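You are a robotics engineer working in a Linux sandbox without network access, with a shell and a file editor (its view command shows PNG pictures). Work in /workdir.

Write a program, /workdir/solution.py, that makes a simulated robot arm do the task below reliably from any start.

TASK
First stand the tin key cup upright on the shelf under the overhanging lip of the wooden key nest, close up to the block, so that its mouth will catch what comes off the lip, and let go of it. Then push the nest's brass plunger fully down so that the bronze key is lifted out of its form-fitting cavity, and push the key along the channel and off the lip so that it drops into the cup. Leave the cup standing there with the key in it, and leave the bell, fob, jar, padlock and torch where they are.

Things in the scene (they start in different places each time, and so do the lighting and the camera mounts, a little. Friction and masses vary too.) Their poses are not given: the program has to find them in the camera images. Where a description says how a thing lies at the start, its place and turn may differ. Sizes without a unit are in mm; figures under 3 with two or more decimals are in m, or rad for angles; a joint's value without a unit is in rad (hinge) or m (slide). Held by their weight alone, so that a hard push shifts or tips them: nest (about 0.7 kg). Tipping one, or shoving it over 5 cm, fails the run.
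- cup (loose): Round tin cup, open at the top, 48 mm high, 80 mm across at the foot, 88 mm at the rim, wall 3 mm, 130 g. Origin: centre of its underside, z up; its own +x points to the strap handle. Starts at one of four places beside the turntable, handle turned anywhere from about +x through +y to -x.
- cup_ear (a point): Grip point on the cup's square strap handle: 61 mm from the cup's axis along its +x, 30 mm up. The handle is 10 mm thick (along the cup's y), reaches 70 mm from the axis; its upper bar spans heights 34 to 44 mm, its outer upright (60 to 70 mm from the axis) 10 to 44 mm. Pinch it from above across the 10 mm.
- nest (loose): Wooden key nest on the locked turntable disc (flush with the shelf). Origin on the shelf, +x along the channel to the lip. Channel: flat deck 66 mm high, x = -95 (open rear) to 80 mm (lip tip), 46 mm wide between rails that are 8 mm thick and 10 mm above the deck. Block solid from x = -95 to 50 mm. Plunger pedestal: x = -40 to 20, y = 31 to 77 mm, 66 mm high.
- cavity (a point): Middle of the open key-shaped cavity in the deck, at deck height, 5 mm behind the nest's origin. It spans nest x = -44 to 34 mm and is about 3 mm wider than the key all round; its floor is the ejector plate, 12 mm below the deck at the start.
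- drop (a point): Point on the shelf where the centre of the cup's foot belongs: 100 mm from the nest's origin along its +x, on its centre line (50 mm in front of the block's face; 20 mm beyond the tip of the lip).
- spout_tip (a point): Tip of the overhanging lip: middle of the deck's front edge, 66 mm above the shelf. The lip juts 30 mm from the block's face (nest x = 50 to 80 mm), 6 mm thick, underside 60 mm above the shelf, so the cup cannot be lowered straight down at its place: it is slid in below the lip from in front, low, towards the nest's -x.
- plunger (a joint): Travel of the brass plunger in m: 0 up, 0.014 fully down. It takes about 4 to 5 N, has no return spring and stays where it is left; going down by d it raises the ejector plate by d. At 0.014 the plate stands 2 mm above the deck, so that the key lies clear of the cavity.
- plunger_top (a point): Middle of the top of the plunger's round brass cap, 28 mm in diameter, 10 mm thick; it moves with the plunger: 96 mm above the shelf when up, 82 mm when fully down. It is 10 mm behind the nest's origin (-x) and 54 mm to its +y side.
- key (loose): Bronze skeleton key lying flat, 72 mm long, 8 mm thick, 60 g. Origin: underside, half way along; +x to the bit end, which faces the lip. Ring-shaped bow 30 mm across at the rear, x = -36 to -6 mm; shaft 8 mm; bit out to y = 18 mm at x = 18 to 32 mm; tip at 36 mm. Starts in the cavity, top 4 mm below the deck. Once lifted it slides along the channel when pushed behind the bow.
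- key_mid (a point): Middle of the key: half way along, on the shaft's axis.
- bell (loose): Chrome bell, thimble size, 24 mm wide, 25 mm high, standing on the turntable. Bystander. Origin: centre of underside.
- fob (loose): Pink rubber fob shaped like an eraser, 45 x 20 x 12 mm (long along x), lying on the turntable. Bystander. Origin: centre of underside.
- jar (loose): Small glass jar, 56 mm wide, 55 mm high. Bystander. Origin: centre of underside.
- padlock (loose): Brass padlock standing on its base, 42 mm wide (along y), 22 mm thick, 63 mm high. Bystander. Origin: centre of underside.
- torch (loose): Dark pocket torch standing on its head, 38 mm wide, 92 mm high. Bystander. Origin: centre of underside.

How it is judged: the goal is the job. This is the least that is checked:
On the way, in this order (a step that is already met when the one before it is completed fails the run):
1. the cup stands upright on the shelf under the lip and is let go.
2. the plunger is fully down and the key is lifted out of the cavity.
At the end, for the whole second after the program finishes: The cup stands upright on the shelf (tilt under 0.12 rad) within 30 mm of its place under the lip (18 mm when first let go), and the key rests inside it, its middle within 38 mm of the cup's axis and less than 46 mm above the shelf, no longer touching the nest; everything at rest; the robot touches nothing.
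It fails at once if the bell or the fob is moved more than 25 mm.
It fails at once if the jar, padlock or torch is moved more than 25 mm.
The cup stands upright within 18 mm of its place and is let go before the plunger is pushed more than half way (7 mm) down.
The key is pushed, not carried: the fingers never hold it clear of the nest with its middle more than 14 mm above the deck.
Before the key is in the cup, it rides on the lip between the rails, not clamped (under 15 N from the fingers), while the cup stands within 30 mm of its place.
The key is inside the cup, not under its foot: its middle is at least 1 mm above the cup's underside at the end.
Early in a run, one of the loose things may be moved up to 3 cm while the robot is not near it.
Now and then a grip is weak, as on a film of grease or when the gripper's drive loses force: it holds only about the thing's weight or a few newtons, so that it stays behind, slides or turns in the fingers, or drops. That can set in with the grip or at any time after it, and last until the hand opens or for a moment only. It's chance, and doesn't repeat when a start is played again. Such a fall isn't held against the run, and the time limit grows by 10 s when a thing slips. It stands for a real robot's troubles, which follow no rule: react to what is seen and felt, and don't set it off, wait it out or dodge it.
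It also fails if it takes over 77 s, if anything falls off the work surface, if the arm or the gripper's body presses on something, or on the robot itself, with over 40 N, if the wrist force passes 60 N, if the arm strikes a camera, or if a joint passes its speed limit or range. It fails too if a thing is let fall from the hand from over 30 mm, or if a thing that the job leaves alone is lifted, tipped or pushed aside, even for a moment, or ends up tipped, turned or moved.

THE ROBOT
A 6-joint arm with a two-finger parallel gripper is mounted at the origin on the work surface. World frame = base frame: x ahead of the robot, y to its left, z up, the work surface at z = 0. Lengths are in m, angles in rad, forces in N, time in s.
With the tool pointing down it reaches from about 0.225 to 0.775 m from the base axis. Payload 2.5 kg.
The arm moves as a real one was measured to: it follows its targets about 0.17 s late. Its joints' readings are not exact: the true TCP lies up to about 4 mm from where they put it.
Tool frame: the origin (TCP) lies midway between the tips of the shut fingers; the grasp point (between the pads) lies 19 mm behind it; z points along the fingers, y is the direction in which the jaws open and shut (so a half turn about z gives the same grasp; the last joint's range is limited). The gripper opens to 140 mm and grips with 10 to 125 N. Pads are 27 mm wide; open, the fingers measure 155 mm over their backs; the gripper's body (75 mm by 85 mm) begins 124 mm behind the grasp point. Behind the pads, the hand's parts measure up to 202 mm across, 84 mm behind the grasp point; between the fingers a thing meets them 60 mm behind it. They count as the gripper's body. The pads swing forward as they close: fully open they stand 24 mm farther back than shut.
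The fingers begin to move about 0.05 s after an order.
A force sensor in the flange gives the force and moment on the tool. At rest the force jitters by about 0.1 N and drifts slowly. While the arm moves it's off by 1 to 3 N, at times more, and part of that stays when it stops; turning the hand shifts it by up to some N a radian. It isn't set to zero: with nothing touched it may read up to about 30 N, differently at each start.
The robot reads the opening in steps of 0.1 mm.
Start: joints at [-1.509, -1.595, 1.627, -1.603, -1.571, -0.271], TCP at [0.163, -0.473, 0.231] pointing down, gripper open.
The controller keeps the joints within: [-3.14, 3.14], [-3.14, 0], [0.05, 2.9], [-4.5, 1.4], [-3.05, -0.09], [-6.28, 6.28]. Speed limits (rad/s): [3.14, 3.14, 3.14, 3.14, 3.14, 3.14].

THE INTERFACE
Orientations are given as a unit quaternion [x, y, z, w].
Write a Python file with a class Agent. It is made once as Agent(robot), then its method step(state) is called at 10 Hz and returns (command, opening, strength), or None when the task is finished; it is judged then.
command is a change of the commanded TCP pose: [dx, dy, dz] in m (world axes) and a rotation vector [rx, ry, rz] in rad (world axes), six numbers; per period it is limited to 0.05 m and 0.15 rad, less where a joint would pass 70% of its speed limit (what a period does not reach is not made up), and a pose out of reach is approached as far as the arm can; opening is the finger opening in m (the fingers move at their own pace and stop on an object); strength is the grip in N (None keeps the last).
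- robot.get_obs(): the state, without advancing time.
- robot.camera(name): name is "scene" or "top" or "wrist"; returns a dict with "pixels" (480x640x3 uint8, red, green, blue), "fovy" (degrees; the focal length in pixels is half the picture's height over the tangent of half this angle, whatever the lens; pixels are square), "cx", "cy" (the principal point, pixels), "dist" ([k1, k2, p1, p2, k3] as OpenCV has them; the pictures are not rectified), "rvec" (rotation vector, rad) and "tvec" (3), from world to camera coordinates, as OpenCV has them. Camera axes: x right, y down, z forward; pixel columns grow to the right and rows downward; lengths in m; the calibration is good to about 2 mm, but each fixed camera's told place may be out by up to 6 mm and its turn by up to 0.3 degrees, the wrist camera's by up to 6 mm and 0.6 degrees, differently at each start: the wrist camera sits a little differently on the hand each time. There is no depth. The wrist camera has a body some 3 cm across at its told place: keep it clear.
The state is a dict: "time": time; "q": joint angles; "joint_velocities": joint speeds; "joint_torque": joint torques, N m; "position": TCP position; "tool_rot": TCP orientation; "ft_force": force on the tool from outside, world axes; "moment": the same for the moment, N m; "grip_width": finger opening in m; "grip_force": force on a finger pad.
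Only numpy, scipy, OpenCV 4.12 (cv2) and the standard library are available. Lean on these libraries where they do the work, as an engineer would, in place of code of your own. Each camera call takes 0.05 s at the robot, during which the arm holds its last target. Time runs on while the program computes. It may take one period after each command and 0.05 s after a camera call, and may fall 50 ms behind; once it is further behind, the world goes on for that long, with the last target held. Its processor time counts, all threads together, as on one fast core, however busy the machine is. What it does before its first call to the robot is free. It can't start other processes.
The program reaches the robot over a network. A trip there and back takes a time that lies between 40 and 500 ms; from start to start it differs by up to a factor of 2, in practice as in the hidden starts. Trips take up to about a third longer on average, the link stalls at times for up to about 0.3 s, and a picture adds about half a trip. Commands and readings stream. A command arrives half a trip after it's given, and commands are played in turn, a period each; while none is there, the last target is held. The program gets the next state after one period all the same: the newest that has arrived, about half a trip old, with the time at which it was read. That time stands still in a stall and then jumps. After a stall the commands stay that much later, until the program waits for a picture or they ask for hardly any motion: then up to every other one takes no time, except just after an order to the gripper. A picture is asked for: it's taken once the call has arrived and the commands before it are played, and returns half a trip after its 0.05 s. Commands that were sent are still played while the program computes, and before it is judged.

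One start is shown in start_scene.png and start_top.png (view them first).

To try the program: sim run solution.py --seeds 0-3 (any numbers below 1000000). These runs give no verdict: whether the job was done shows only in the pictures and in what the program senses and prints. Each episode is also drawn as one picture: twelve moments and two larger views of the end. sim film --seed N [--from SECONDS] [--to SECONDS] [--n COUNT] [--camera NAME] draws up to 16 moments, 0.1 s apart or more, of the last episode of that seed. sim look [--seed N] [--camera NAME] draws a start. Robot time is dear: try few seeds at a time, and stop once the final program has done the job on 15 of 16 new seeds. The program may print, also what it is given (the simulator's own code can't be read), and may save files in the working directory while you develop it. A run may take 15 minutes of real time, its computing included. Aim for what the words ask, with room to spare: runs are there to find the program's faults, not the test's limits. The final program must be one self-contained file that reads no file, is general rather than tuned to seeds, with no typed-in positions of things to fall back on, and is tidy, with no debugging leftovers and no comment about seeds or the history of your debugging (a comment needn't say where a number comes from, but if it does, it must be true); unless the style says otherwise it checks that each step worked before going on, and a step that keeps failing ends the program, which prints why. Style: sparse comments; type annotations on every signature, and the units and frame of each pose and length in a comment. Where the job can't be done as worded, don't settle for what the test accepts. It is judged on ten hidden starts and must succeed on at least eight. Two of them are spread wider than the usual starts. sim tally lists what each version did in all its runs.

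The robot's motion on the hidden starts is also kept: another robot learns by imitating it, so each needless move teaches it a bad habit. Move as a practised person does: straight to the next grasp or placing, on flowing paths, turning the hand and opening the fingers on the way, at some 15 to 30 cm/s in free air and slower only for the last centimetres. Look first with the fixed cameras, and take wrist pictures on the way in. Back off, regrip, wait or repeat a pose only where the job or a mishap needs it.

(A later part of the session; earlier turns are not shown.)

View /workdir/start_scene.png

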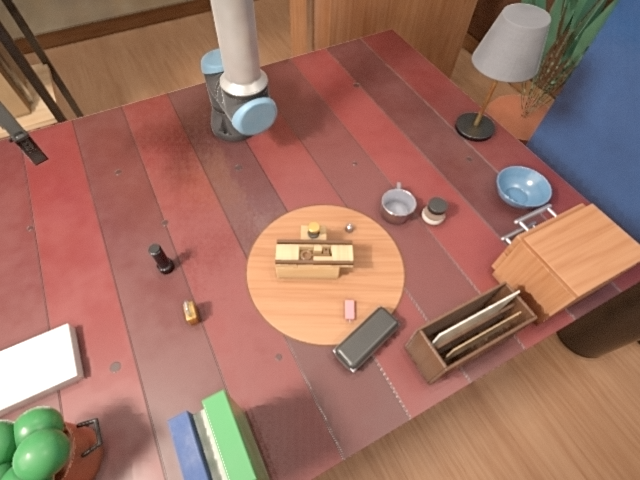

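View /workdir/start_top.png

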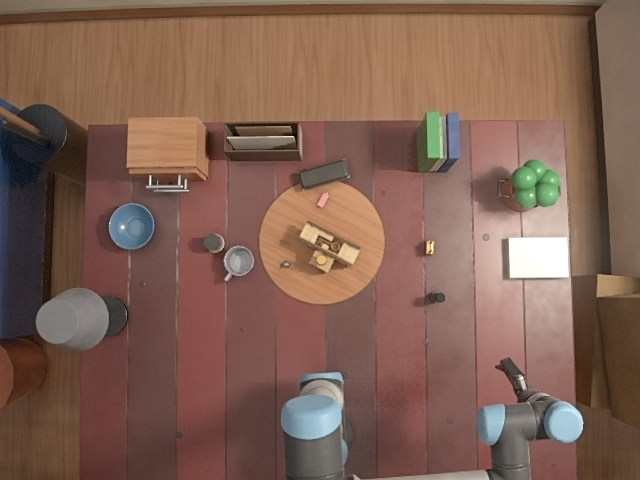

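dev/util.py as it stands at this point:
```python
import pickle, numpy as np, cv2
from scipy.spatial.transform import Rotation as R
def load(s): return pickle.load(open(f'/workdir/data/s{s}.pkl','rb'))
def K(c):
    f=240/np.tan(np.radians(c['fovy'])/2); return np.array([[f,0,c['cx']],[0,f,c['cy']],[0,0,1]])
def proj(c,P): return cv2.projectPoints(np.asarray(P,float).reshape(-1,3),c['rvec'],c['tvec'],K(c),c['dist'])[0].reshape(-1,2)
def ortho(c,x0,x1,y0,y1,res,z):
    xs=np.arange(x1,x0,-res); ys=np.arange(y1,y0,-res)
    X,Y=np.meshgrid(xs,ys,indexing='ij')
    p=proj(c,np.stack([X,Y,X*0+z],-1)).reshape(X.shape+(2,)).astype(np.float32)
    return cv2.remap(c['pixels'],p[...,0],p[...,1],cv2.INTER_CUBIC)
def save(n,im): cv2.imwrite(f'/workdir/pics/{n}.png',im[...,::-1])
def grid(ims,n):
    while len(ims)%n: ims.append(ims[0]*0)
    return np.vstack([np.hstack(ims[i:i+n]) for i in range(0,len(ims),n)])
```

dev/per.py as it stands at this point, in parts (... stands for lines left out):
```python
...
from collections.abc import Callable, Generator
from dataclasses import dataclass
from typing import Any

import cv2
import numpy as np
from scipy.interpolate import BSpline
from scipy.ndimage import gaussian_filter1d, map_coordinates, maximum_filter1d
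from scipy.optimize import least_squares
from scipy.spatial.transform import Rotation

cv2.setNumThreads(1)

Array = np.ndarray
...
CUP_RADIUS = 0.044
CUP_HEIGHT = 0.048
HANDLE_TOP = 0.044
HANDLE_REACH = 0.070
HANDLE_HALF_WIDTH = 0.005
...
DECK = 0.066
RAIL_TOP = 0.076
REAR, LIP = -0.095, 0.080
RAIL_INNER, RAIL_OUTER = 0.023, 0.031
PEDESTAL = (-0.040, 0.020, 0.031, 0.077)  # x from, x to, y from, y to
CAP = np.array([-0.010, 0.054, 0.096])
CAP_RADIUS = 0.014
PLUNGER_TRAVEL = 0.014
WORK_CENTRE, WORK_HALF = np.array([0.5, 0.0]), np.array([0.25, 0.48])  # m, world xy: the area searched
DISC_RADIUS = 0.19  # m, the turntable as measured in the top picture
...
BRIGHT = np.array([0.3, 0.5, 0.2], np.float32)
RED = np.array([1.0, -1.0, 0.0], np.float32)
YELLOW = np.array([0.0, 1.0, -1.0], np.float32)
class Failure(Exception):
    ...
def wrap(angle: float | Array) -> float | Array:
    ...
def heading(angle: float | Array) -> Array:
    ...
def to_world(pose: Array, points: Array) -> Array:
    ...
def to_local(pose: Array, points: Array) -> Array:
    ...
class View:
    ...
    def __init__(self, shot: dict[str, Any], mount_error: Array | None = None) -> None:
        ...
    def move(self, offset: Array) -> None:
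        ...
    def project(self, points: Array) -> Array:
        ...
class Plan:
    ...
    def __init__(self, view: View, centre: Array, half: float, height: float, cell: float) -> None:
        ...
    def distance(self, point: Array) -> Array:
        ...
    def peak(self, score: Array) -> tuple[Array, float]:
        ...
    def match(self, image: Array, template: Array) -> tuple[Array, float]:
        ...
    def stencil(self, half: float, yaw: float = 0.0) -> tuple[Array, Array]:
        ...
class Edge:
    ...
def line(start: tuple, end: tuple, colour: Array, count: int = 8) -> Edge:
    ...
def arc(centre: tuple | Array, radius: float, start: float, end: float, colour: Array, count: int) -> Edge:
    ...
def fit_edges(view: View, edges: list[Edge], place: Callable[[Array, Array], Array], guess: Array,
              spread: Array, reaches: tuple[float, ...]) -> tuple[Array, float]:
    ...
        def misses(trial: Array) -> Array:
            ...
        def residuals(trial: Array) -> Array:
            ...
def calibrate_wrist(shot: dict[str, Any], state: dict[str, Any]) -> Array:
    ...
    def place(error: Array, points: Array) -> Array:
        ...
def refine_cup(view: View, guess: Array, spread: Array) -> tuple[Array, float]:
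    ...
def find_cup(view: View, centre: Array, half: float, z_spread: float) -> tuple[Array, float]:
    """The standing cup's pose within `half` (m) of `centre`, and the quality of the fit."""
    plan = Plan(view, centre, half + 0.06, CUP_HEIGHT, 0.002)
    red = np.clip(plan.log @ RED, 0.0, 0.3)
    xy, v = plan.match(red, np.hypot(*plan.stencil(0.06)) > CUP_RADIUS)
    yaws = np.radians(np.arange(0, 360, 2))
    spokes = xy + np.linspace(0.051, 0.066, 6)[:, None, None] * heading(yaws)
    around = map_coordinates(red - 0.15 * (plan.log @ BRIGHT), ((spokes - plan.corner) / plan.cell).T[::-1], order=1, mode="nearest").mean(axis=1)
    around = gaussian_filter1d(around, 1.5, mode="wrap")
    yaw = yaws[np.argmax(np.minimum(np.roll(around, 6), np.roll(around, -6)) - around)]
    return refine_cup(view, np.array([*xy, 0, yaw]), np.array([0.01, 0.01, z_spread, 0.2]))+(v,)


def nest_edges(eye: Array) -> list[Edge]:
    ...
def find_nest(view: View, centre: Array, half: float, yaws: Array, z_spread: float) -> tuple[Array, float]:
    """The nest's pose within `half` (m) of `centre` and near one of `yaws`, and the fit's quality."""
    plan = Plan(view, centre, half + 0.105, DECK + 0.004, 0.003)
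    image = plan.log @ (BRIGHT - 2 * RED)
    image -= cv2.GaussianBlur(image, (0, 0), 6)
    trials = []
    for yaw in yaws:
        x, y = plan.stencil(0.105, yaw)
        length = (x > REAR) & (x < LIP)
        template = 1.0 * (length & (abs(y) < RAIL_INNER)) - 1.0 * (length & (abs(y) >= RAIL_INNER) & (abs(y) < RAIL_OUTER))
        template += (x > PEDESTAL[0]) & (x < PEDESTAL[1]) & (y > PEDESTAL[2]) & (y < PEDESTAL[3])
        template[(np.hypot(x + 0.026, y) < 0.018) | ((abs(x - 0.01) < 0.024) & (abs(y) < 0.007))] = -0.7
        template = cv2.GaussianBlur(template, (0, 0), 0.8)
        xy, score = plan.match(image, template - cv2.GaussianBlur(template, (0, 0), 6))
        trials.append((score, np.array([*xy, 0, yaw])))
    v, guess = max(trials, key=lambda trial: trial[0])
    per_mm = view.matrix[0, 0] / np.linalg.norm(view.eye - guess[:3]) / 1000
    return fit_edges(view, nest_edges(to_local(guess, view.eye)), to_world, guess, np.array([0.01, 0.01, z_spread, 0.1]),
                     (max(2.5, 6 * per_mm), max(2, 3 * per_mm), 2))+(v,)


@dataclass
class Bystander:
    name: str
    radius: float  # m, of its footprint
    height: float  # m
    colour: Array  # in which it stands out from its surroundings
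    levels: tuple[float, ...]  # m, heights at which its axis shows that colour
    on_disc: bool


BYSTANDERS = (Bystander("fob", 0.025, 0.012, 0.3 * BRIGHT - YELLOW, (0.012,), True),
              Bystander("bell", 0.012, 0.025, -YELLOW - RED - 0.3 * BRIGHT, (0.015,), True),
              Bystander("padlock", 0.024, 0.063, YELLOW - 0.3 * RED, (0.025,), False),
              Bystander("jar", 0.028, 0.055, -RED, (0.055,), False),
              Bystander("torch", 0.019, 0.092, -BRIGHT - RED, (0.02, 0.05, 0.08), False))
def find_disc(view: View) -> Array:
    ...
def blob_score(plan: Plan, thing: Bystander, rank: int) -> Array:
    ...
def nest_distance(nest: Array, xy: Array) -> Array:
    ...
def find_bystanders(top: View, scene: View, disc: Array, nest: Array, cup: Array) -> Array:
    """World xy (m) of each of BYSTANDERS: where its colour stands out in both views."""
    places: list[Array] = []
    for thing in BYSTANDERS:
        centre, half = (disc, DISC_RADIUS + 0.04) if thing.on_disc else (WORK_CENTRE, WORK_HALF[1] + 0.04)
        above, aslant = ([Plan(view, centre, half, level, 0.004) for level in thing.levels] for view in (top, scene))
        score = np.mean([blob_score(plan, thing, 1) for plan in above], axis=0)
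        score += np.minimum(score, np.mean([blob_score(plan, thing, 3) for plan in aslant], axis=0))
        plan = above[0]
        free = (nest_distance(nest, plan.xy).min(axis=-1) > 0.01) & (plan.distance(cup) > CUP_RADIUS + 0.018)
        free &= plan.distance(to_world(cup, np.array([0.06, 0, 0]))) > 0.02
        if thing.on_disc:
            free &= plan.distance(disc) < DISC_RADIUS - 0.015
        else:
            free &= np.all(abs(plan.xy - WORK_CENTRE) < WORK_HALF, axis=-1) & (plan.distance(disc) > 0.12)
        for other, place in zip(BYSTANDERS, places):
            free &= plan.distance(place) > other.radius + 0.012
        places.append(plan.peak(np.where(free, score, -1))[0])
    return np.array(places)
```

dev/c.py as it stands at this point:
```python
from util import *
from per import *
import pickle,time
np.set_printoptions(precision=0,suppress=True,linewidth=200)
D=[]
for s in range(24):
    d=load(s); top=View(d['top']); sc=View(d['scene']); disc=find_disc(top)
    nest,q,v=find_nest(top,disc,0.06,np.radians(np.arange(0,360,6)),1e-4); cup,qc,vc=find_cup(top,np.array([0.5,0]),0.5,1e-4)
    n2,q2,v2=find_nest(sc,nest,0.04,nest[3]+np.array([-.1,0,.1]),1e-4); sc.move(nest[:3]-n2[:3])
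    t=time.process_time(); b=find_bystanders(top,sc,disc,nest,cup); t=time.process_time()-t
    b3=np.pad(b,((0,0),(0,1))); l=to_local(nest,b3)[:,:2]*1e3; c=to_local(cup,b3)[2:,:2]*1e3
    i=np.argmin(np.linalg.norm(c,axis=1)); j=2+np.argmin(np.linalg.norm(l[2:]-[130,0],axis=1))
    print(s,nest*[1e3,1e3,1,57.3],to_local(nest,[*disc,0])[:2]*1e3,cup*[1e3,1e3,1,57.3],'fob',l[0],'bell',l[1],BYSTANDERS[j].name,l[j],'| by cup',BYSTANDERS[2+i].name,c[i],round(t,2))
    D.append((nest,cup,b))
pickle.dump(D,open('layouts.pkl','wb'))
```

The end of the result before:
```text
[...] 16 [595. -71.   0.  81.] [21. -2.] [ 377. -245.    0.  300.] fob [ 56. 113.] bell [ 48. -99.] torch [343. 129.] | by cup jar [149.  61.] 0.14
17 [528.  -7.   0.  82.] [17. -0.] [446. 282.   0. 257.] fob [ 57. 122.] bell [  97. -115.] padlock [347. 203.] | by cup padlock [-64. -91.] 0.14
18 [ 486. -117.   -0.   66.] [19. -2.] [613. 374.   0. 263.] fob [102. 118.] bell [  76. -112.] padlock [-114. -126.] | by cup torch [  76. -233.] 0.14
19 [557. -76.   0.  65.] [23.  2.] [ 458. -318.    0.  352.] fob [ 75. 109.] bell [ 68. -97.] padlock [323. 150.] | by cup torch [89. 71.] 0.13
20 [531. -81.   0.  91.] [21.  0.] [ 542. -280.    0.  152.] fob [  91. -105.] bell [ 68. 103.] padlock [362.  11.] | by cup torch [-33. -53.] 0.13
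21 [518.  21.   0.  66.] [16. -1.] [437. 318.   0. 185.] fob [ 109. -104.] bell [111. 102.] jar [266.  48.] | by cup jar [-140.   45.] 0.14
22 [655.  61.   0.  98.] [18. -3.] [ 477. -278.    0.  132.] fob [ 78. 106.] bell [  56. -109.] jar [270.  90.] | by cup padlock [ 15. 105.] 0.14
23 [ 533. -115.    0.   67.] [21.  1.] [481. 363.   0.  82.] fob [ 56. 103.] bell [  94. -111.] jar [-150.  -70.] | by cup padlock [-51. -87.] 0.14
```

```bash
cd /workdir/dev; cat > c.py <<'E'
from util import *
from per import *
ims=[]
for s in (11,20,5,17):
    d=load(s); top=View(d['top']); sc=View(d['scene']); disc=find_disc(top)
    nest,q,v=find_nest(top,disc,0.06,np.radians(np.arange(0,360,6)),1e-4); cup,qc,vc=find_cup(top,np.array([0.5,0]),0.5,1e-4)
    n2,q2,v2=find_nest(sc,nest,0.04,nest[3]+np.array([-.1,0,.1]),1e-4); sc.move(nest[:3]-n2[:3])
    b=find_bystanders(top,sc,disc,nest,cup)
    for v in (top,sc):
        p=Plan(v,WORK_CENTRE,.52,.05,.002); im=np.clip(np.exp(p.log)-8,0,255).astype(np.uint8)
        for t,x in zip(BYSTANDERS,b): cv2.putText(im,t.name[0],tuple(((x-p.corner)/p.cell+8).astype(int)),0,.6,(0,255,0),2)
        ims.append(im[:,130:400].transpose(1,0,2))
    for t in BYSTANDERS[2:]:
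      for v,r in ((top,1),(sc,3)):
        sco=np.mean([blob_score(Plan(v,WORK_CENTRE,.52,l,.004),t,r) for l in t.levels],0)
        im=cv2.resize(np.clip(sco*(400 if t.name=='torch' else 900),0,255).astype(np.uint8),(521,521))
        ims.append(np.dstack([im]*3)[:,130:400].transpose(1,0,2))
save('o1',grid(ims,4))
E
OMP_NUM_THREADS=1 python3 c.py
```

View /workdir/pics/o1.png

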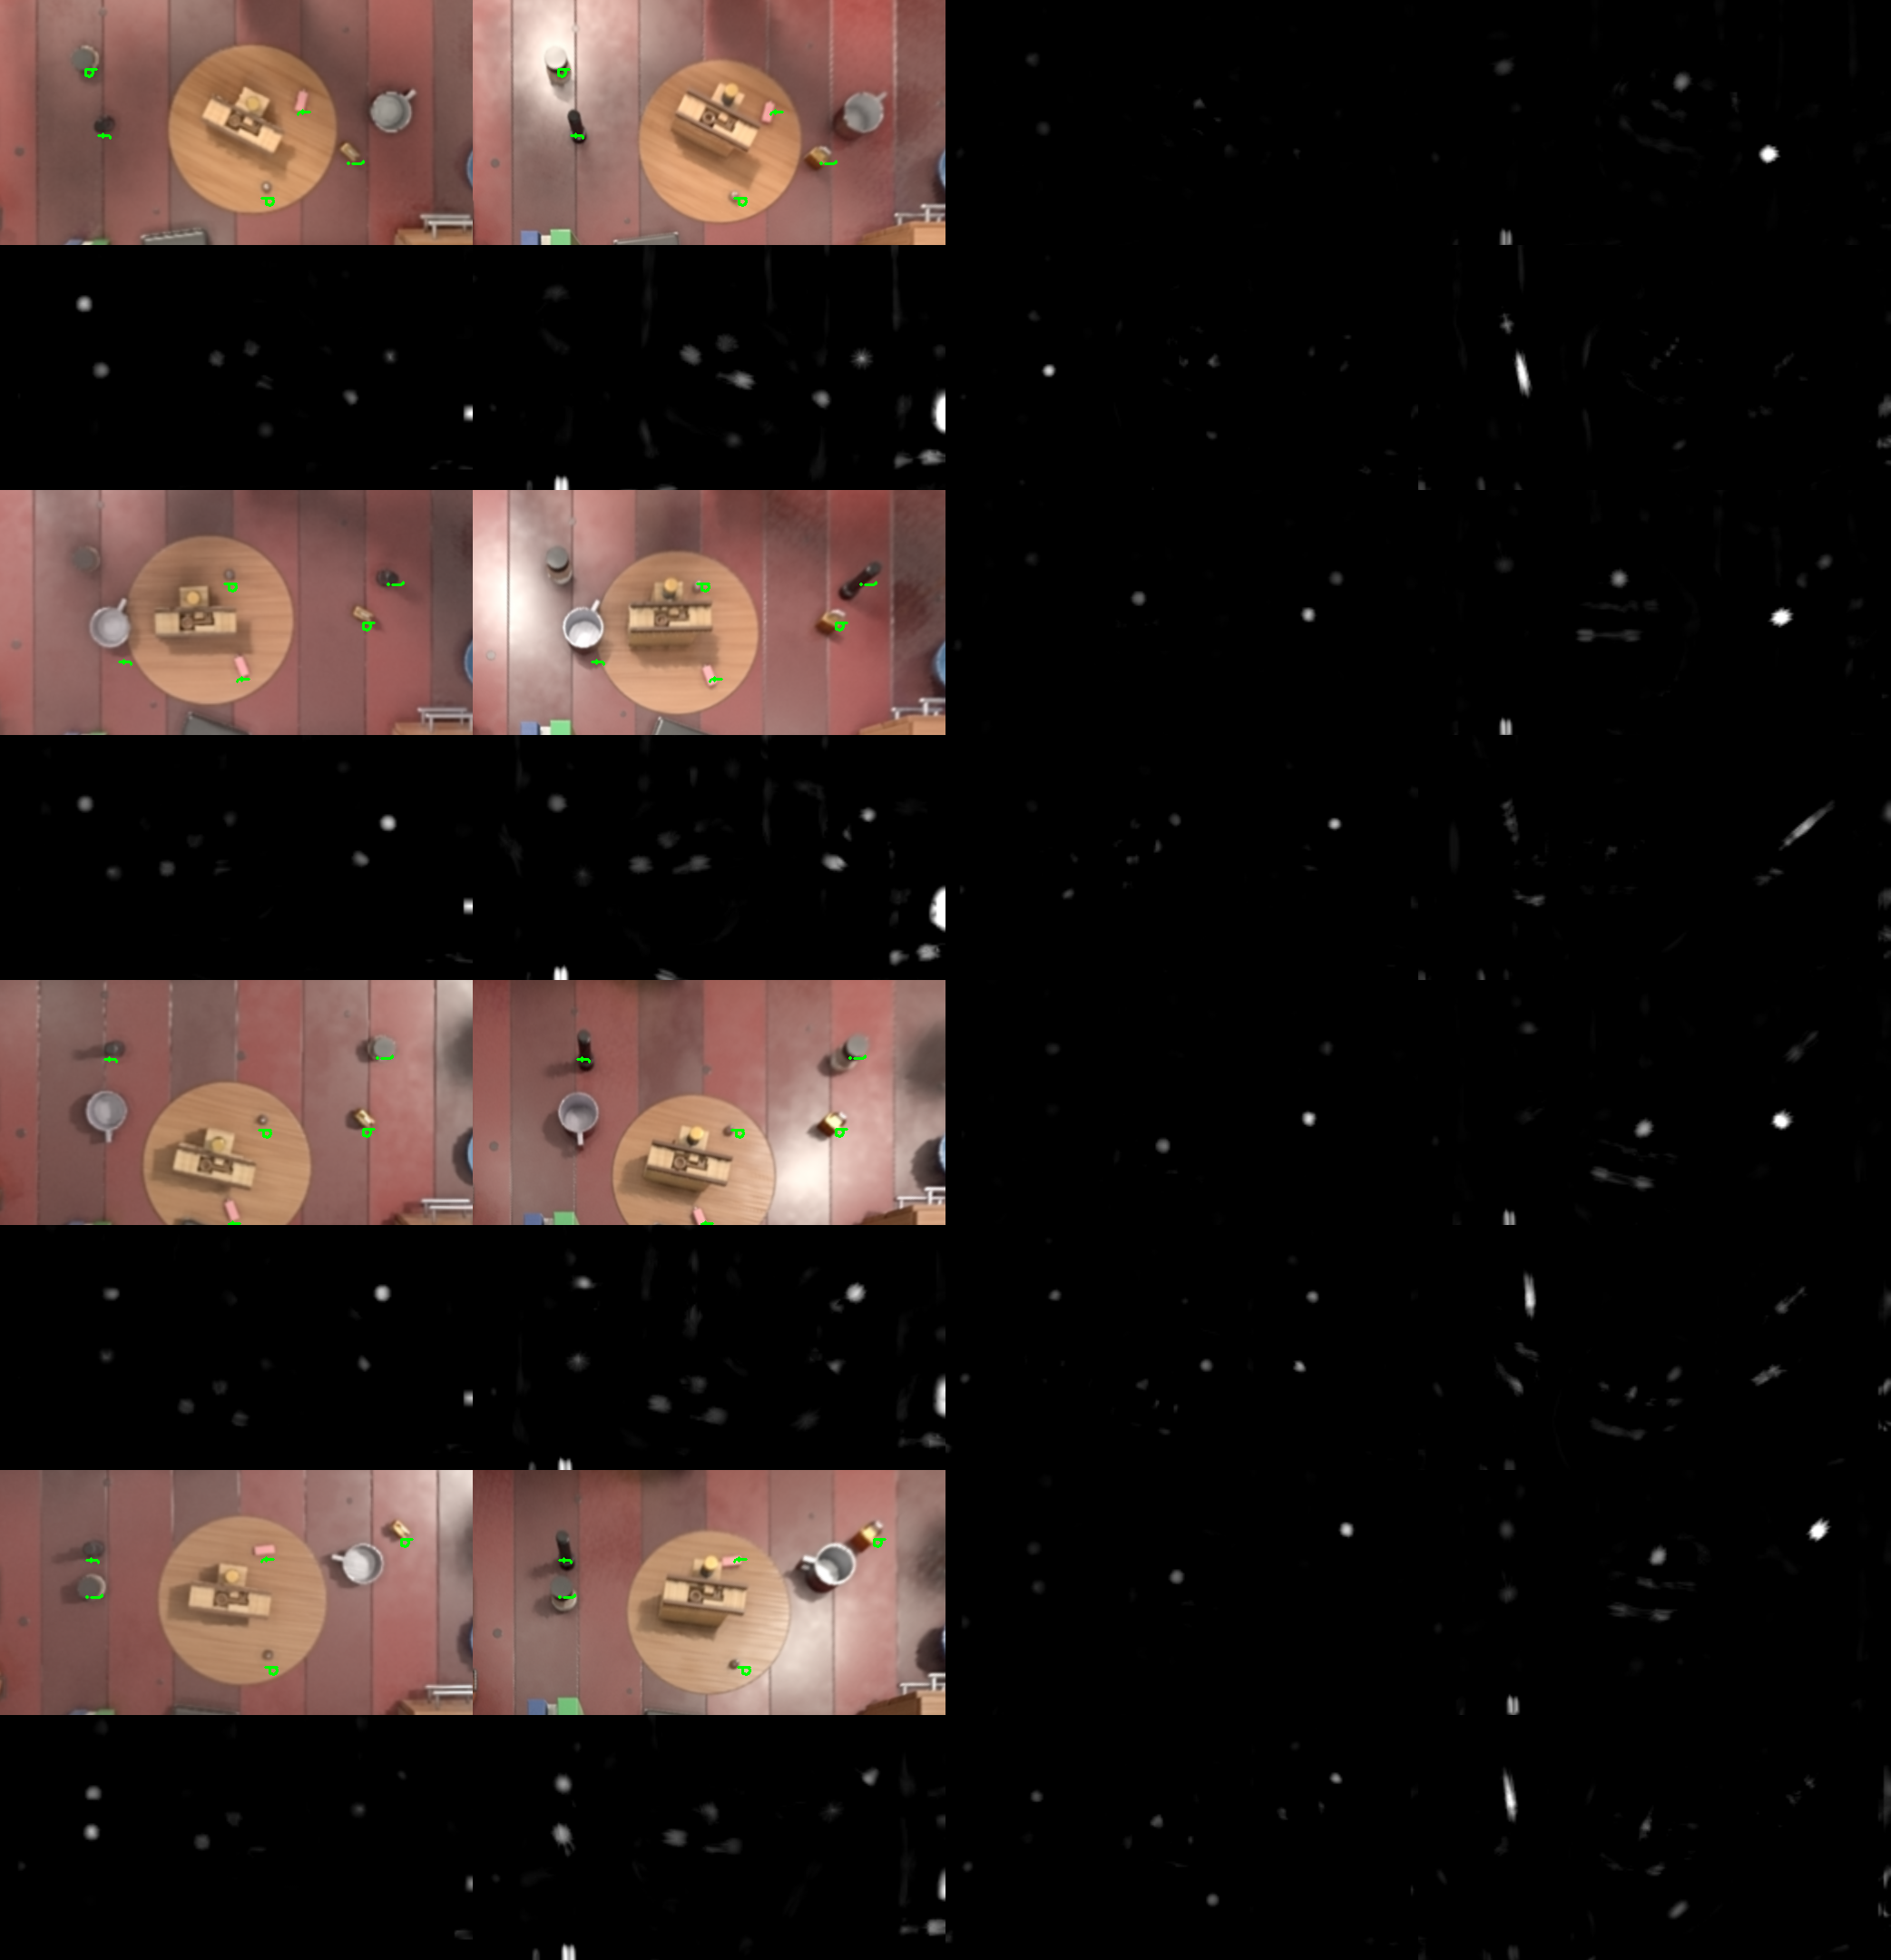

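```bash
cd /workdir; python3 - <<'E'
s=open('dev/per.py').read()
s=s.replace('''              Bystander("jar", 0.028, 0.055, -RED, (0.055,), False),
              Bystander("torch", 0.019, 0.092, -BRIGHT - RED, (0.02, 0.05, 0.08), False))''','''              Bystander("torch", 0.019, 0.092, -BRIGHT - RED, (0.02, 0.05, 0.08), False),
              Bystander("jar", 0.028, 0.055, -RED, (0.055,), False))''')
s=s.replace("score += np.minimum(score, np.mean([blob_score(plan, thing, 3) for plan in aslant], axis=0))","score += 0.6 * np.maximum(np.mean([blob_score(plan, thing, 3) for plan in aslant], axis=0), 0)")
s=s.replace("(plan.distance(cup) > CUP_RADIUS + 0.018)","(plan.distance(cup) > CUP_RADIUS + thing.radius + 0.01)")
s=s.replace("+(v,)","").replace("xy, v = plan.match","xy, _ = plan.match").replace("v, guess = max(","_, guess = max(")
s=s.replace("from scipy.ndimage import gaussian_filter1d, map_coordinates, maximum_filter1d","from scipy.ndimage import gaussian_filter1d, map_coordinates")
s+='''

def follow_bystanders(before: View, after: View, places: Array) -> Array:
    """The bystanders' world xy (m) in a later picture; one that is hidden keeps its place."""
    places = places.copy()
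    for thing, place in zip(BYSTANDERS, places):
        old = Plan(before, place, thing.radius + 0.006, thing.levels[-1], 0.002)
        new = Plan(after, place, thing.radius + 0.046, thing.levels[-1], 0.002)
        xy, score = new.match(new.log @ thing.colour, old.log @ thing.colour)
        if score > 0.8:
            place[:] = xy
    return places


# ---------------------------------------------------------------- paths

PERIOD = 0.1  # s
FREE_SPEED = 0.28  # m/s
EAR = 0.063  # m, from the cup's axis to the TCP when the handle is held
EAR_HEIGHT = 0.011  # m, of the TCP above the cup's foot
CARRY_HEIGHT = 0.016  # m, of the cup's foot: low, so that a cup that slips stays upright
SLIDE_HEIGHT = 0.006  # m, of the cup's foot under the lip
STAGE_X, PLACE_X = 0.140, 0.101  # m, nest frame: the cup's axis before and after it is slid in

# The cup and the hand holding it, as upright cylinders: x, y, radius, underside (m, cup frame).
CARRIED = np.array([(0.0, 0.0, CUP_RADIUS, 0.0), (EAR, 0.0, 0.020, 0.010),
                    (EAR, 0.030, 0.020, 0.080), (EAR, -0.030, 0.020, 0.080)])


def curve(controls: list[Array] | Array, count: int = 100) -> Array:
    """Poses along the clamped B-spline with these control poses."""
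    degree = min(3, len(controls) - 1)
    knots = np.pad(np.linspace(0, 1, len(controls) - degree + 1), degree, mode="edge")
    return BSpline(knots, np.array(controls), degree)(np.linspace(0, 1, count))


def timed(path: Array, speed: float, brake: float) -> Array:
    """One pose a period along `path`, at up to `speed` (m/s), stopping at `brake` (m/s^2)."""
    steps = np.diff(path, axis=0)
    swing = wrap(np.diff(np.arctan2(path[:, 1], path[:, 0])))
    # Turning counts as distance, so that the hand and the last joint keep within their rates.
    lengths = np.max([np.linalg.norm(steps[:, :3], axis=1), speed / 1.3 * abs(steps[:, 3]),
                      speed / 1.8 * abs(steps[:, 3] - swing)], axis=0) + 1e-9
    bends = np.linalg.norm(np.diff(steps[:, :3] / lengths[:, None], axis=0), axis=1) / lengths[1:]
    speeds = np.pad(np.minimum(speed, np.sqrt(0.9 / (bends + 1e-9))), 1)
    for i, length in enumerate(lengths):
        speeds[i + 1] = min(speeds[i + 1], np.sqrt(speeds[i] ** 2 + 2 * 0.7 * length))
    for i, length in reversed(list(enumerate(lengths))):
        speeds[i] = min(speeds[i], np.sqrt(speeds[i + 1] ** 2 + 2 * brake * length))
    times = np.concatenate([[0], np.cumsum(2 * lengths / (speeds[1:] + speeds[:-1]))])
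    ticks = np.linspace(0, times[-1], int(np.ceil(times[-1] / PERIOD)) + 1)[1:]
    return np.column_stack([np.interp(ticks, times, column) for column in path.T])


def hand_on(cup: Array) -> Array:
    """Hand pose(s) pinching the handle of the cup at these pose(s), with the camera over the cup."""
    hand = cup + [0, 0, EAR_HEIGHT, np.pi]
    hand[..., :2] += EAR * heading(cup[..., 3])
    return hand


def cup_in(hand: Array) -> Array:
    """The inverse of hand_on, for one pose."""
    return hand + [*(EAR * heading(hand[3])), -EAR_HEIGHT, -np.pi]


def raised(pose: Array, z: float) -> Array:
    return np.array([pose[0], pose[1], z, pose[3]])


def clearances(cups: Array, nest: Array, places: Array) -> Array:
    """Gap (m) from the carried cup and hand, at each cup pose, to each bystander and part of the nest."""
    yaws = cups[:, 3, None]
    xy = cups[:, None, :2] + CARRIED[:, :1] * heading(yaws) + CARRIED[:, 1:2] * heading(yaws + np.pi / 2)
    beside = np.concatenate([np.linalg.norm(xy[:, :, None] - places, axis=-1) - [thing.radius for thing in BYSTANDERS],
                             nest_distance(nest, xy)], axis=-1) - CARRIED[:, 2:3]
    above = (cups[:, 2, None] + CARRIED[:, 3])[..., None] - [*(thing.height for thing in BYSTANDERS), RAIL_TOP, CAP[2]]
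    return (np.hypot(np.maximum(beside, 0), np.maximum(above, 0)) + np.minimum(np.maximum(beside, above), 0)).min(axis=1)


def plan_carry(cup: Array, nest: Array, places: Array) -> tuple[Array, float]:
    """Cup poses from `cup` to the front of the lip, and the least clearance (m) on the way.

    The path is short, smooth and low, and ends with the handle to one side of the channel:
    there the wrist camera sees the lip, and the hand is already turned for the key.
    """
    margin, count = 0.028, 48
    stage = to_world(nest, np.array([STAGE_X, 0, SLIDE_HEIGHT]))
    lifted = raised(cup, cup[2] + CARRY_HEIGHT)
    basis = curve(np.eye(8), count)
    ends = np.linspace(0, 1, count)[:, None]
    front = wrap(nest[3] - np.pi / 2) - 1.5 * np.pi  # The nest's yaw, wound like the held cup's.

    def controls(free: Array) -> Array:
        points = np.vstack([cup[:3], lifted[:3], free[:-1].reshape(-1, 3), stage + [0, 0, CARRY_HEIGHT], stage])
        return np.column_stack([points, np.interp(range(8), (1, 6), (cup[3], front + free[-1]))])

    def residuals(free: Array, side: float) -> Array:
        polygon = controls(free)
        path = basis @ polygon
        gaps = clearances(path, nest, places)
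        wanted = np.minimum(margin, np.minimum(gaps[0] + 0.3 * ends, np.maximum(gaps[-1], 0.016) + 0.3 * (1 - ends)))
        outreach = np.maximum(hand_on(path)[:, 0] - 0.73, 0) + np.maximum(0.3 - np.hypot(*hand_on(path)[:, :2].T), 0)
        return np.concatenate([np.diff(polygon[1:-1, :3], axis=0).ravel(), np.diff(polygon[1:-1, :3], 2, axis=0).ravel(),
                               3 * (polygon[2:-2, 2] - CARRY_HEIGHT), 12 * np.maximum(wanted - gaps, 0).ravel(), 3 * outreach,
                               [0.12 * (free[-1] - side), 0.04 * (front + free[-1] - cup[3])]])

    straight = np.linspace(lifted[:3], stage + [0, 0, CARRY_HEIGHT], 6)[1:-1]
    routes = [straight, straight + [0, 0, 0.12]]
    if to_local(nest, cup[:3])[0] < LIP:
        routes.append(to_world(nest, np.array([(-0.13, 0.17, 0.02), (0.0, 0.2, 0.02), (0.15, 0.2, 0.02), (0.2, 0.08, 0.02)])))
    low = np.append(np.tile([-1, -1, CARRY_HEIGHT - 0.005], 4), -1.8)
    high = np.append(np.ones(12), 1.8)
    fits = [least_squares(residuals, np.clip(np.append(route, side), low, high), bounds=(low, high), args=(side,),
                          x_scale=np.append(np.full(12, 0.05), 0.5), max_nfev=20, ftol=1e-2)
            for route in routes for side in (-np.pi / 2, np.pi / 2)]
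    path = curve(controls(min(fits, key=lambda fit: fit.cost).x), 200)
    return path, float(clearances(path, nest, places).min())
'''
open('solution.py','w').write(s)
E
cd dev; cat > c.py <<'E'
from util import *
import sys; sys.path.insert(0,'..')
from solution import *
import pickle,time
np.set_printoptions(precision=0,suppress=True,linewidth=200)
D=[]
for s in range(24):
    d=load(s); top=View(d['top']); sc=View(d['scene']); disc=find_disc(top)
    nest,q=find_nest(top,disc,0.06,np.radians(np.arange(0,360,6)),1e-4); cup,qc=find_cup(top,np.array([0.5,0]),0.5,1e-4)
    n2,q2=find_nest(sc,nest,0.04,nest[3]+np.array([-.1,0,.1]),1e-4); sc.move(nest[:3]-n2[:3])
    b=find_bystanders(top,sc,disc,nest,cup)
    D.append((nest,cup,b))
pickle.dump(D,open('layouts.pkl','wb'))
E
cat > p.py <<'E'
from util import *
import sys; sys.path.insert(0,'..')
from solution import *
import pickle,time
ims=[]
for s,(nest,cup,b) in enumerate(pickle.load(open('layouts.pkl','rb'))):
    cup=cup.copy(); cup[3]=-1.24+wrap(cup[3]+np.pi+1.24)-np.pi
    t=time.process_time(); path,cl=plan_carry(cup,nest,b); t=time.process_time()-t
    tp=timed(hand_on(path),.25,.6)
    print(s,f'{t:.2f}s clear {cl*1e3:.0f} zmax {path[:,2].max()*1e3:.0f} turn {np.degrees(path[-1,3]-path[0,3]):.0f} alpha {np.degrees(wrap(path[-1,3]-nest[3])):.0f} T {len(tp)/10}')
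    im=ortho(load(s)['top'],0.2,0.8,-0.48,0.48,0.002,0.03)
    P=lambda p:(int((0.48-p[1])/.002),int((0.8-p[0])/.002))
    for t_,x in zip(BYSTANDERS,b): cv2.circle(im,P(x),int(t_.radius/.002),(0,255,255),1); cv2.putText(im,t_.name[0],P(x-.02),0,.5,(0,255,255),1)
    for h in tp[::3]:
        c=cup_in(h); col=(0,255,0) if c[2]<.025 else (255,255,0) if c[2]<.06 else (255,0,255)
        cv2.circle(im,P(c),22,col,1); cv2.line(im,P(c),P(h),col,1)
    cv2.putText(im,str(s),(5,20),0,0.7,(255,255,255),2); ims.append(im)
save('o1',grid(ims,4))
E
export OMP_NUM_THREADS=1; python3 c.py; python3 p.py
```

View /workdir/pics/o1.png

```text
0 0.16s clear 16 zmax 19 turn -111 alpha 80 T 2.6
1 0.17s clear 16 zmax 20 turn 51 alpha 84 T 2.4
2 0.08s clear 16 zmax 19 turn 100 alpha 88 T 2.1
3 0.11s clear 16 zmax 19 turn 59 alpha 83 T 2.1
4 0.10s clear 16 zmax 19 turn 9 alpha -85 T 2.0
5 0.15s clear 16 zmax 19 turn 146 alpha 73 T 3.3
6 0.22s clear 16 zmax 42 turn 30 alpha -86 T 2.5
7 0.18s clear 16 zmax 44 turn 136 alpha 84 T 2.9
8 0.10s clear 16 zmax 19 turn -63 alpha 97 T 1.5
9 0.10s clear 16 zmax 28 turn 46 alpha -89 T 1.7
10 0.11s clear 16 zmax 19 turn -69 alpha -86 T 1.9
11 0.15s clear 16 zmax 42 turn 15 alpha 84 T 1.7
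12 0.07s clear 16 zmax 19 turn 17 alpha 88 T 1.6
13 0.17s clear 16 zmax 41 turn 44 alpha 85 T 2.8
14 0.12s clear 16 zmax 19 turn 67 alpha 83 T 1.6
15 0.24s clear 16 zmax 53 turn 21 alpha 95 T 3.5
16 0.19s clear 16 zmax 31 turn 46 alpha -96 T 2.8
17 0.08s clear 16 zmax 19 turn -76 alpha 98 T 1.6
18 0.07s clear 16 zmax 19 turn -112 alpha 84 T 2.0
19 0.22s clear 10 zmax 41 turn -17 alpha -90 T 3.1
20 0.17s clear 16 zmax 19 turn -1 alpha 60 T 2.9
21 0.13s clear 16 zmax 52 turn -42 alpha 76 T 1.4
22 0.14s clear 16 zmax 23 turn 51 alpha 84 T 2.9
23 0.12s clear 16 zmax 19 turn 68 alpha 82 T 2.1
```

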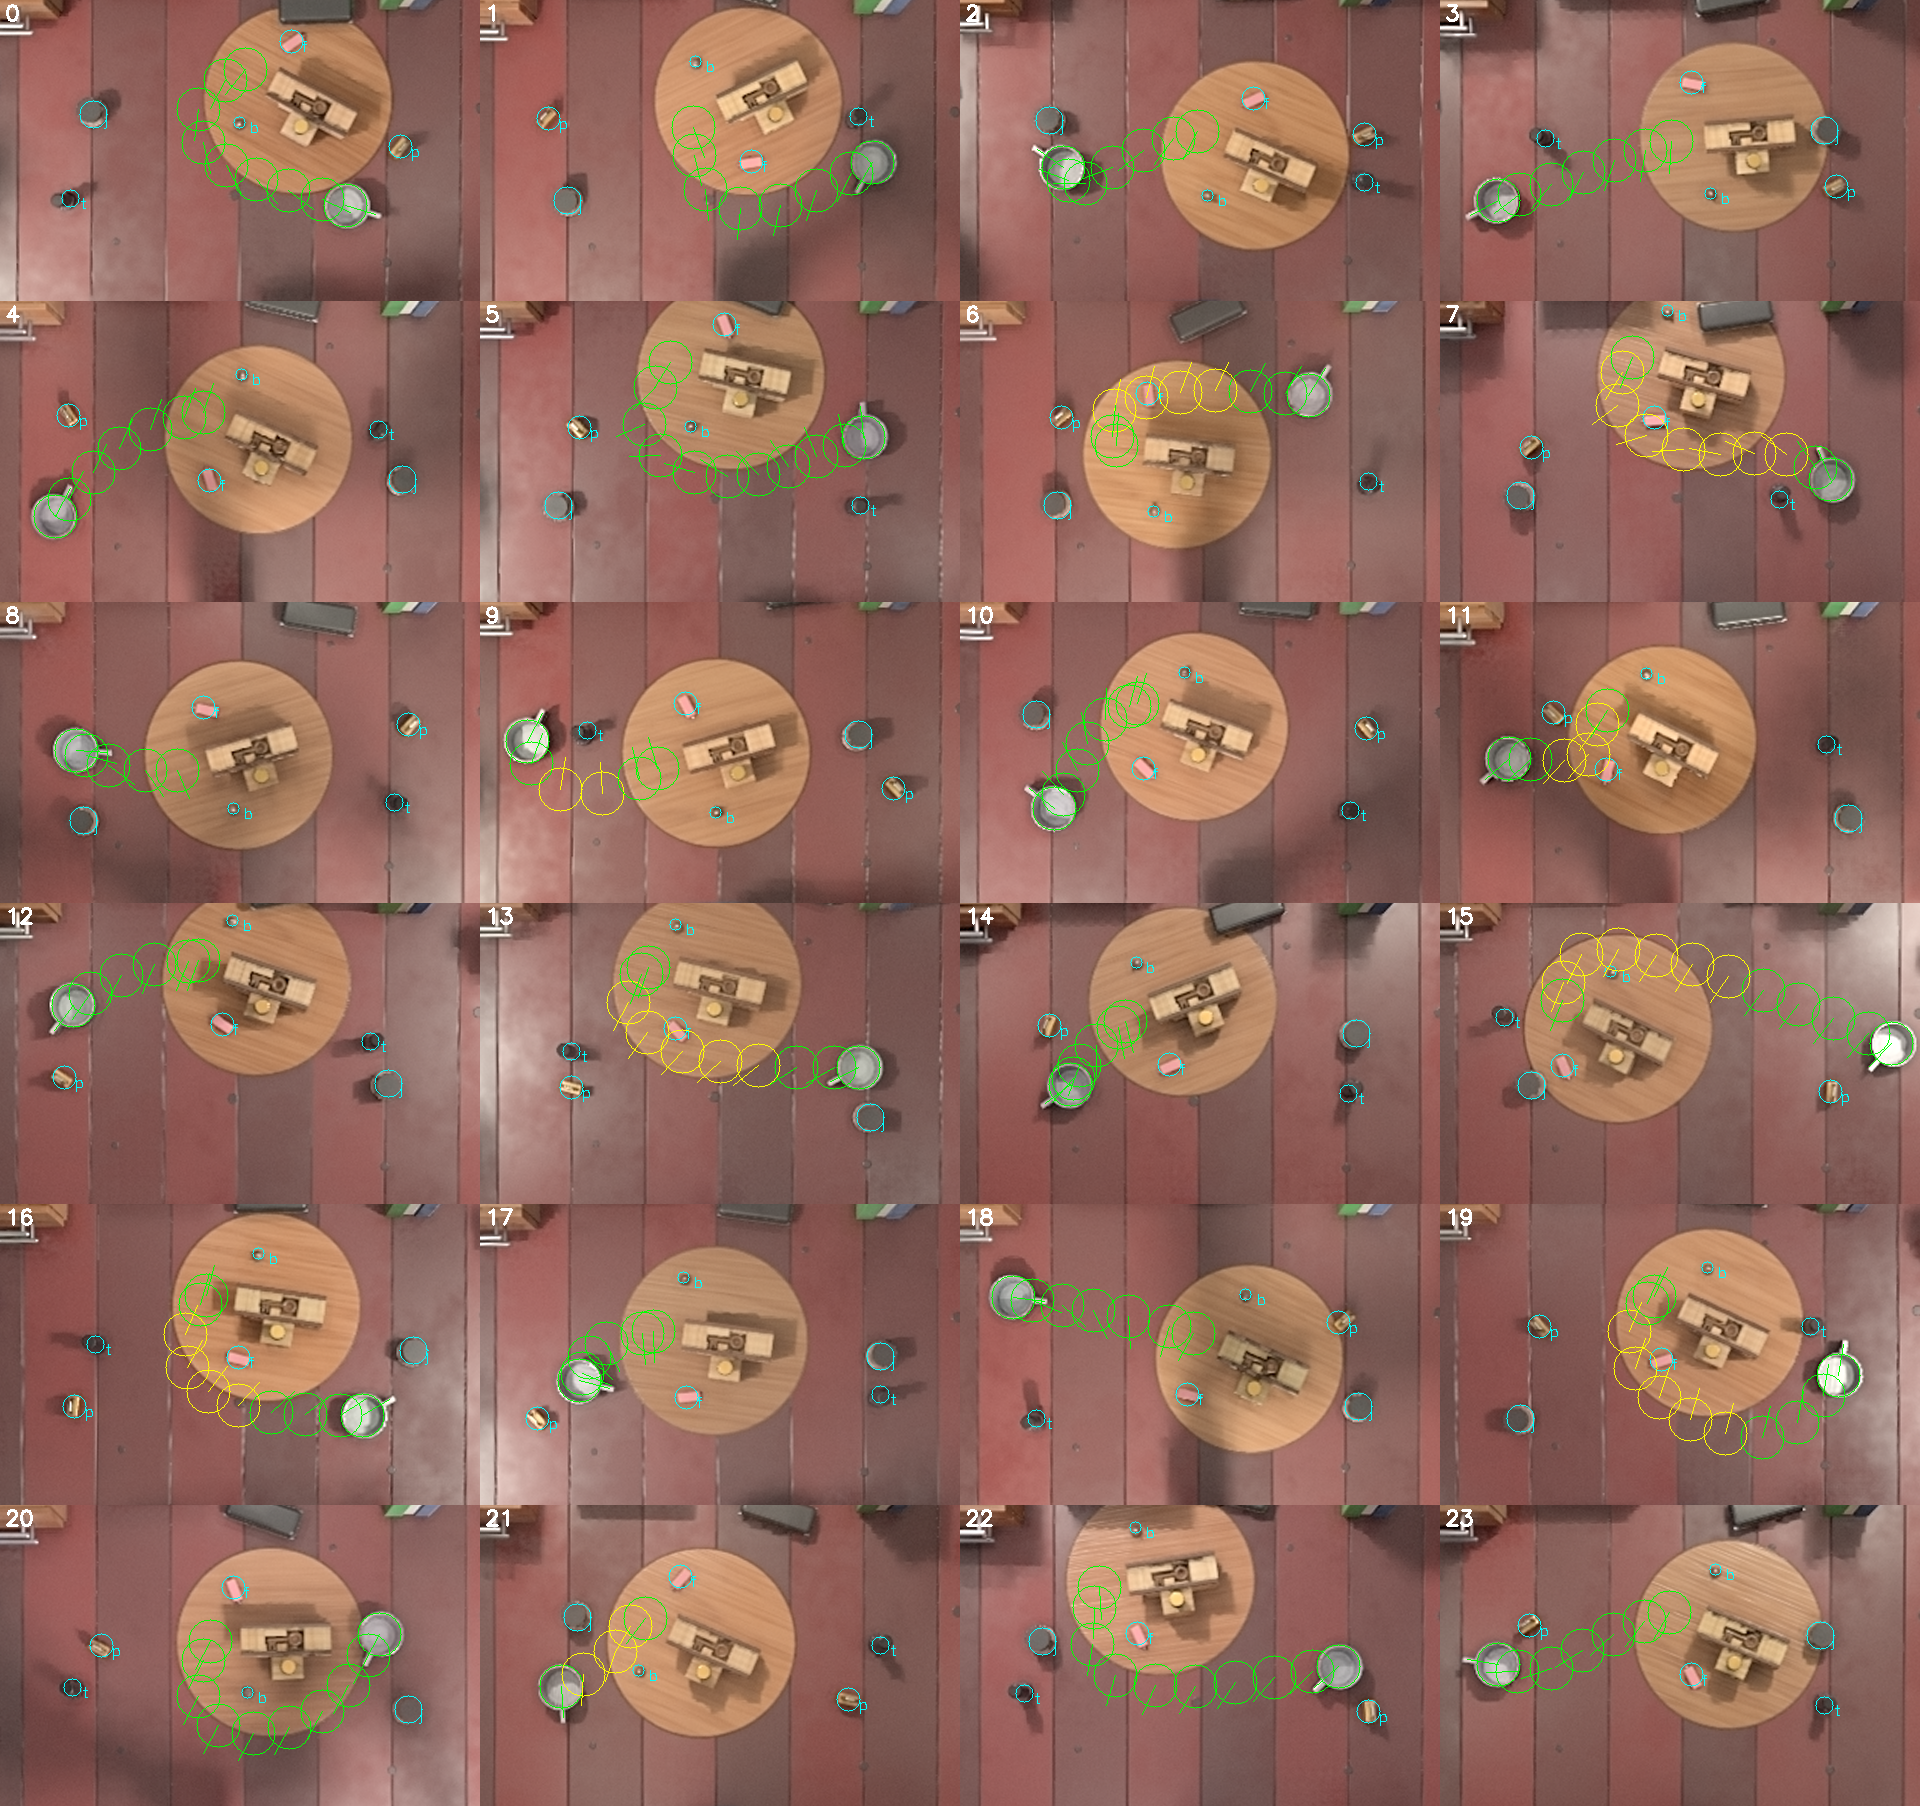

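```bash
cd /workdir; python3 - <<'E'
s=open('solution.py').read()
s=s.replace('''        outreach = np.maximum(hand_on(path)[:, 0] - 0.73, 0) + np.maximum(0.3 - np.hypot(*hand_on(path)[:, :2].T), 0)
''','''        hands = hand_on(path)
        # Keep out of the furniture along the far edge, and away from the robot's base.
        outreach = (np.maximum(hands[:, 0] - 0.70, 0) + np.maximum(path[:, 0] - max(0.65, cup[0], stage[0]), 0)
                    + np.maximum(0.3 - np.hypot(hands[:, 0], hands[:, 1]), 0))
''').replace("3 * (polygon[2:-2, 2]","5 * (polygon[2:-2, 2]").replace("12 * np.maximum(wanted","16 * np.maximum(wanted")
s+='''

# ---------------------------------------------------------------- the job

Command = tuple[Array, float, float]
Steps = Generator[Command, None, Any]

HANDLE_OPENING = 0.034  # m
GRIP = 60.0  # N
LOOK_HEIGHT = 0.125  # m, of the TCP: clear of the tallest things


class Agent:
    def __init__(self, robot: Any) -> None:
        self.robot = robot
        self.job = self.run()

    def step(self, state: dict[str, Any]) -> Command | None:
        self.state = state
        try:
            return next(self.job, None)
        except Failure as failure:
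            print(f"Stopped: {failure}")
            return None

    def go(self, pose: Array) -> Command:
        change, self.target = pose - self.target, pose
        return np.array([*change[:3], 0, 0, change[3]]), self.opening, GRIP

    def follow(self, path: Array, speed: float = FREE_SPEED, brake: float = 0.6) -> Steps:
        for pose in timed(path, speed, brake):
            yield self.go(pose)

    def move(self, *controls: Array, speed: float = FREE_SPEED, brake: float = 0.6) -> Steps:
        yield from self.follow(curve([self.target, *controls]), speed, brake)

    def hold(self, periods: int) -> Steps:
        for _ in range(periods):
            yield self.go(self.target)

    def wrist_view(self) -> View:
        return View(self.robot.camera("wrist"), self.mount_error)

    def survey(self) -> None:
        top, self.scene = View(self.robot.camera("top")), View(self.robot.camera("scene"))
        self.mount_error, q = calibrate_wrist(self.robot.camera("wrist"), self.state)
        disc = find_disc(top)
        nest, _ = find_nest(top, disc, 0.06, np.radians(np.arange(0, 360, 6)), 1e-4)
        other, _ = find_nest(self.scene, nest, 0.03, nest[3:], 1e-4)
        self.nest = (nest + other) / 2
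        top.move(self.nest[:3] - nest[:3])
        self.scene.move(self.nest[:3] - other[:3])
        self.cup, _ = find_cup(top, WORK_CENTRE, 0.5, 1e-4)
        self.places = find_bystanders(top, self.scene, disc, self.nest, self.cup)

    def run(self) -> Steps:
        np.set_printoptions(precision=4, suppress=True)
        axes = Rotation.from_quat(self.state["tool_rot"]).as_matrix()
        self.target = np.array([*self.state["position"], np.arctan2(axes[1, 0], axes[0, 0])])
        self.opening = HANDLE_OPENING
        self.survey()
        self.cup[3] = wrap(self.cup[3] + 1.5 * np.pi) - 1.5 * np.pi
        look = raised(hand_on(self.cup), LOOK_HEIGHT)
        middle = (self.target + look) / 2
        middle[:2] *= max(1, 0.42 / np.hypot(*middle[:2]))
        yield from self.move(middle, raised(look, LOOK_HEIGHT + 0.03), look)
        cup, q = find_cup(self.wrist_view(), self.cup, 0.045, 0.003)
        cup[3] = self.cup[3] + wrap(cup[3] - self.cup[3])
        print(self.state['time'], 'cup', self.cup, cup, q)
        yield from self.hold(5)
        print('again', find_cup(self.wrist_view(), self.cup, 0.045, 0.003))
        grasp = hand_on(raised(cup, 0))
        yield from self.move(raised(grasp, 0.09), raised(grasp, 0.06), grasp, brake=0.35)
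        self.opening = 0.0
        yield from self.hold(2)
        scene = View(self.robot.camera("scene"))
        scene.move(self.scene.eye - scene.eye)
        nest, q = find_nest(scene, self.nest, 0.04, self.nest[3] + np.radians(np.arange(-12, 13, 6)), 1e-4)
        places = follow_bystanders(self.scene, scene, self.places)
        print('nest', self.nest, nest, q, (places - self.places).ravel())
        self.nest = nest
        path, gap = plan_carry(cup_in(self.target), nest, places)
        yield from self.hold(5)
        self.wrist_view()
        yield from self.follow(hand_on(path), 0.25)
        view = self.wrist_view()
        print('held', cup_in(self.target), refine_cup(view, cup_in(self.target), np.array([0.005, 0.005, 0.005, 0.05])))
        seen, q = find_nest(view, nest, 0.012, nest[3:], 0.002)
        print('stage nest', seen, q)
        yield from self.hold(5)
        place = hand_on(np.array([*to_world(nest, np.array([PLACE_X + 0.004, 0, 0.001])), self.target[3] - np.pi]))
        yield from self.move(raised(place, self.target[2]), raised(place, self.target[2]), place, speed=0.08, brake=0.2)
        yield from self.hold(6)
        self.opening = 0.028
        yield from self.hold(3)
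        yaw = self.target[3] + wrap(2 * (nest[3] + np.pi / 2 - self.target[3])) / 2
        look = np.array([*to_world(nest, np.array([0.02, 0.04, 0.135])), yaw])
        yield from self.move(raised(self.target, 0.08), raised(self.target, 0.14), look)
        self.opening = 0.0
        view = self.wrist_view()
        nest, q = find_nest(view, nest, 0.02, nest[3:], 0.003)
        cup, qc = find_cup(view, cup_in(place), 0.02, 0.003)
        print('look nest', nest, q, 'cup', to_local(nest, cup[:3]), qc)
        yaw += wrap(2 * (nest[3] + np.pi / 2 - yaw)) / 2
        nest[2] = 0
        cap = np.array([*to_world(nest, CAP), yaw])
        yield from self.move(cap + [0, 0, 0.03, 0], cap + [0, 0, 0.008, 0])
        yield from self.hold(6)
        zero = self.state['ft_force'][2]
        while self.state['ft_force'][2] - zero < 10 and self.target[2] > 0.074:
            yield self.go(self.target - [0, 0, 0.0015 if self.target[2] > 0.089 else 0.0003, 0])
        yield from self.hold(6)
        bottom = self.state['position'][2]
        print('bottom', bottom, self.target)
        nest[2] = bottom - 0.082
        start = np.array([*to_world(nest, np.array([-0.06, 0, DECK + 0.0045])), yaw])
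        yield from self.move(raised(self.target, 0.105), raised(start, 0.11), raised(start, 0.09), start, brake=0.3)
        self.wrist_view()
        end = np.array([*to_world(nest, np.array([0.08, 0, DECK + 0.0045])), yaw])
        yield from self.move(end, speed=0.1)
        yield from self.move(raised(end, 0.13))
        self.wrist_view()
'''
open('solution.py','w').write(s)
E
cat > dev/log.py <<'E'
import pickle, os, time, numpy as np, types, sys
S=types.ModuleType('S'); sys.modules['S']=S
exec(compile(open('/workdir/solution.py').read(),'solution.py','exec'),S.__dict__)
class Rob:
    def __init__(s,r,log): s.r=r; s.log=log
    def camera(s,n):
        c=s.r.camera(n); s.log['pics'].append((n,len(s.log['states']),c)); return c
    def get_obs(s): return s.r.get_obs()
class Agent:
    def __init__(self, robot):
        self.log={'pics':[],'states':[],'targets':[]}
        self.a=S.Agent(Rob(robot,self.log))
    def step(self, state):
        self.log['states'].append(state)
        c=None
        try:
            c=self.a.step(state)
            self.log['targets'].append(np.r_[self.a.target,self.a.opening])
        finally:
            if c is None: pickle.dump(self.log,open(f'/workdir/data/log_tmp.pkl','wb'))
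        return c
E
cat > dev/go.sh <<'E'
#!/bin/bash
cd /workdir; for s in "$@"; do sim run ${P:-dev/log.py} --seeds $s; mv data/log_tmp.pkl data/log$s.pkl; done
E
chmod +x dev/go.sh; time dev/go.sh 1; ls pics
```

```text
seed 1: ran (21.69 s, 0.42 s of it while the program computed)
  peaks (forces smoothed over 0.04 s; joint_speed as a share of its limit): {'wrist_N': 20.87, 'joint_speed': 0.24}
  printed:
    2.3 cup [ 0.4802 -0.3114  0.     -3.6726] [ 0.482  -0.3148  0.0008 -3.6731] 0.9736842105263158
    again (array([ 0.5052, -0.3249,  0.0009,  2.6102]), 1.0)
    nest [ 0.6156 -0.0804  0.      2.0209] [ 0.6156 -0.0804  0.      2.0207] 0.8671875 [0.    0.    0.    0.    0.    0.    0.012 0.002 0.    0.   ]
    held [ 0.5547  0.0457  0.006  -2.7898] (array([ 0.5531,  0.0454,  0.0015, -2.7795]), 0.07894736842105263)
    stage nest [ 0.6148 -0.0825  0.004   2.026 ] 0.9230769230769231
    look nest [ 0.6163 -0.0833  0.0034  2.0156] 0.8828125 cup [ 0.0777 -0.0073 -0.004 ] 0.25
    bottom 0.08246931146432415 [ 0.5719 -0.1155  0.0812  0.4448]
seed 1 drawn, picture: /workdir/pics/film_27_1.png
1 run
film_27_1.png
look_1.png
look_2.png
look_3.png
look_4.png
o1.png
o2.png

real	0m19.640s
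user	0m0.021s
sys	0m0.010s
```

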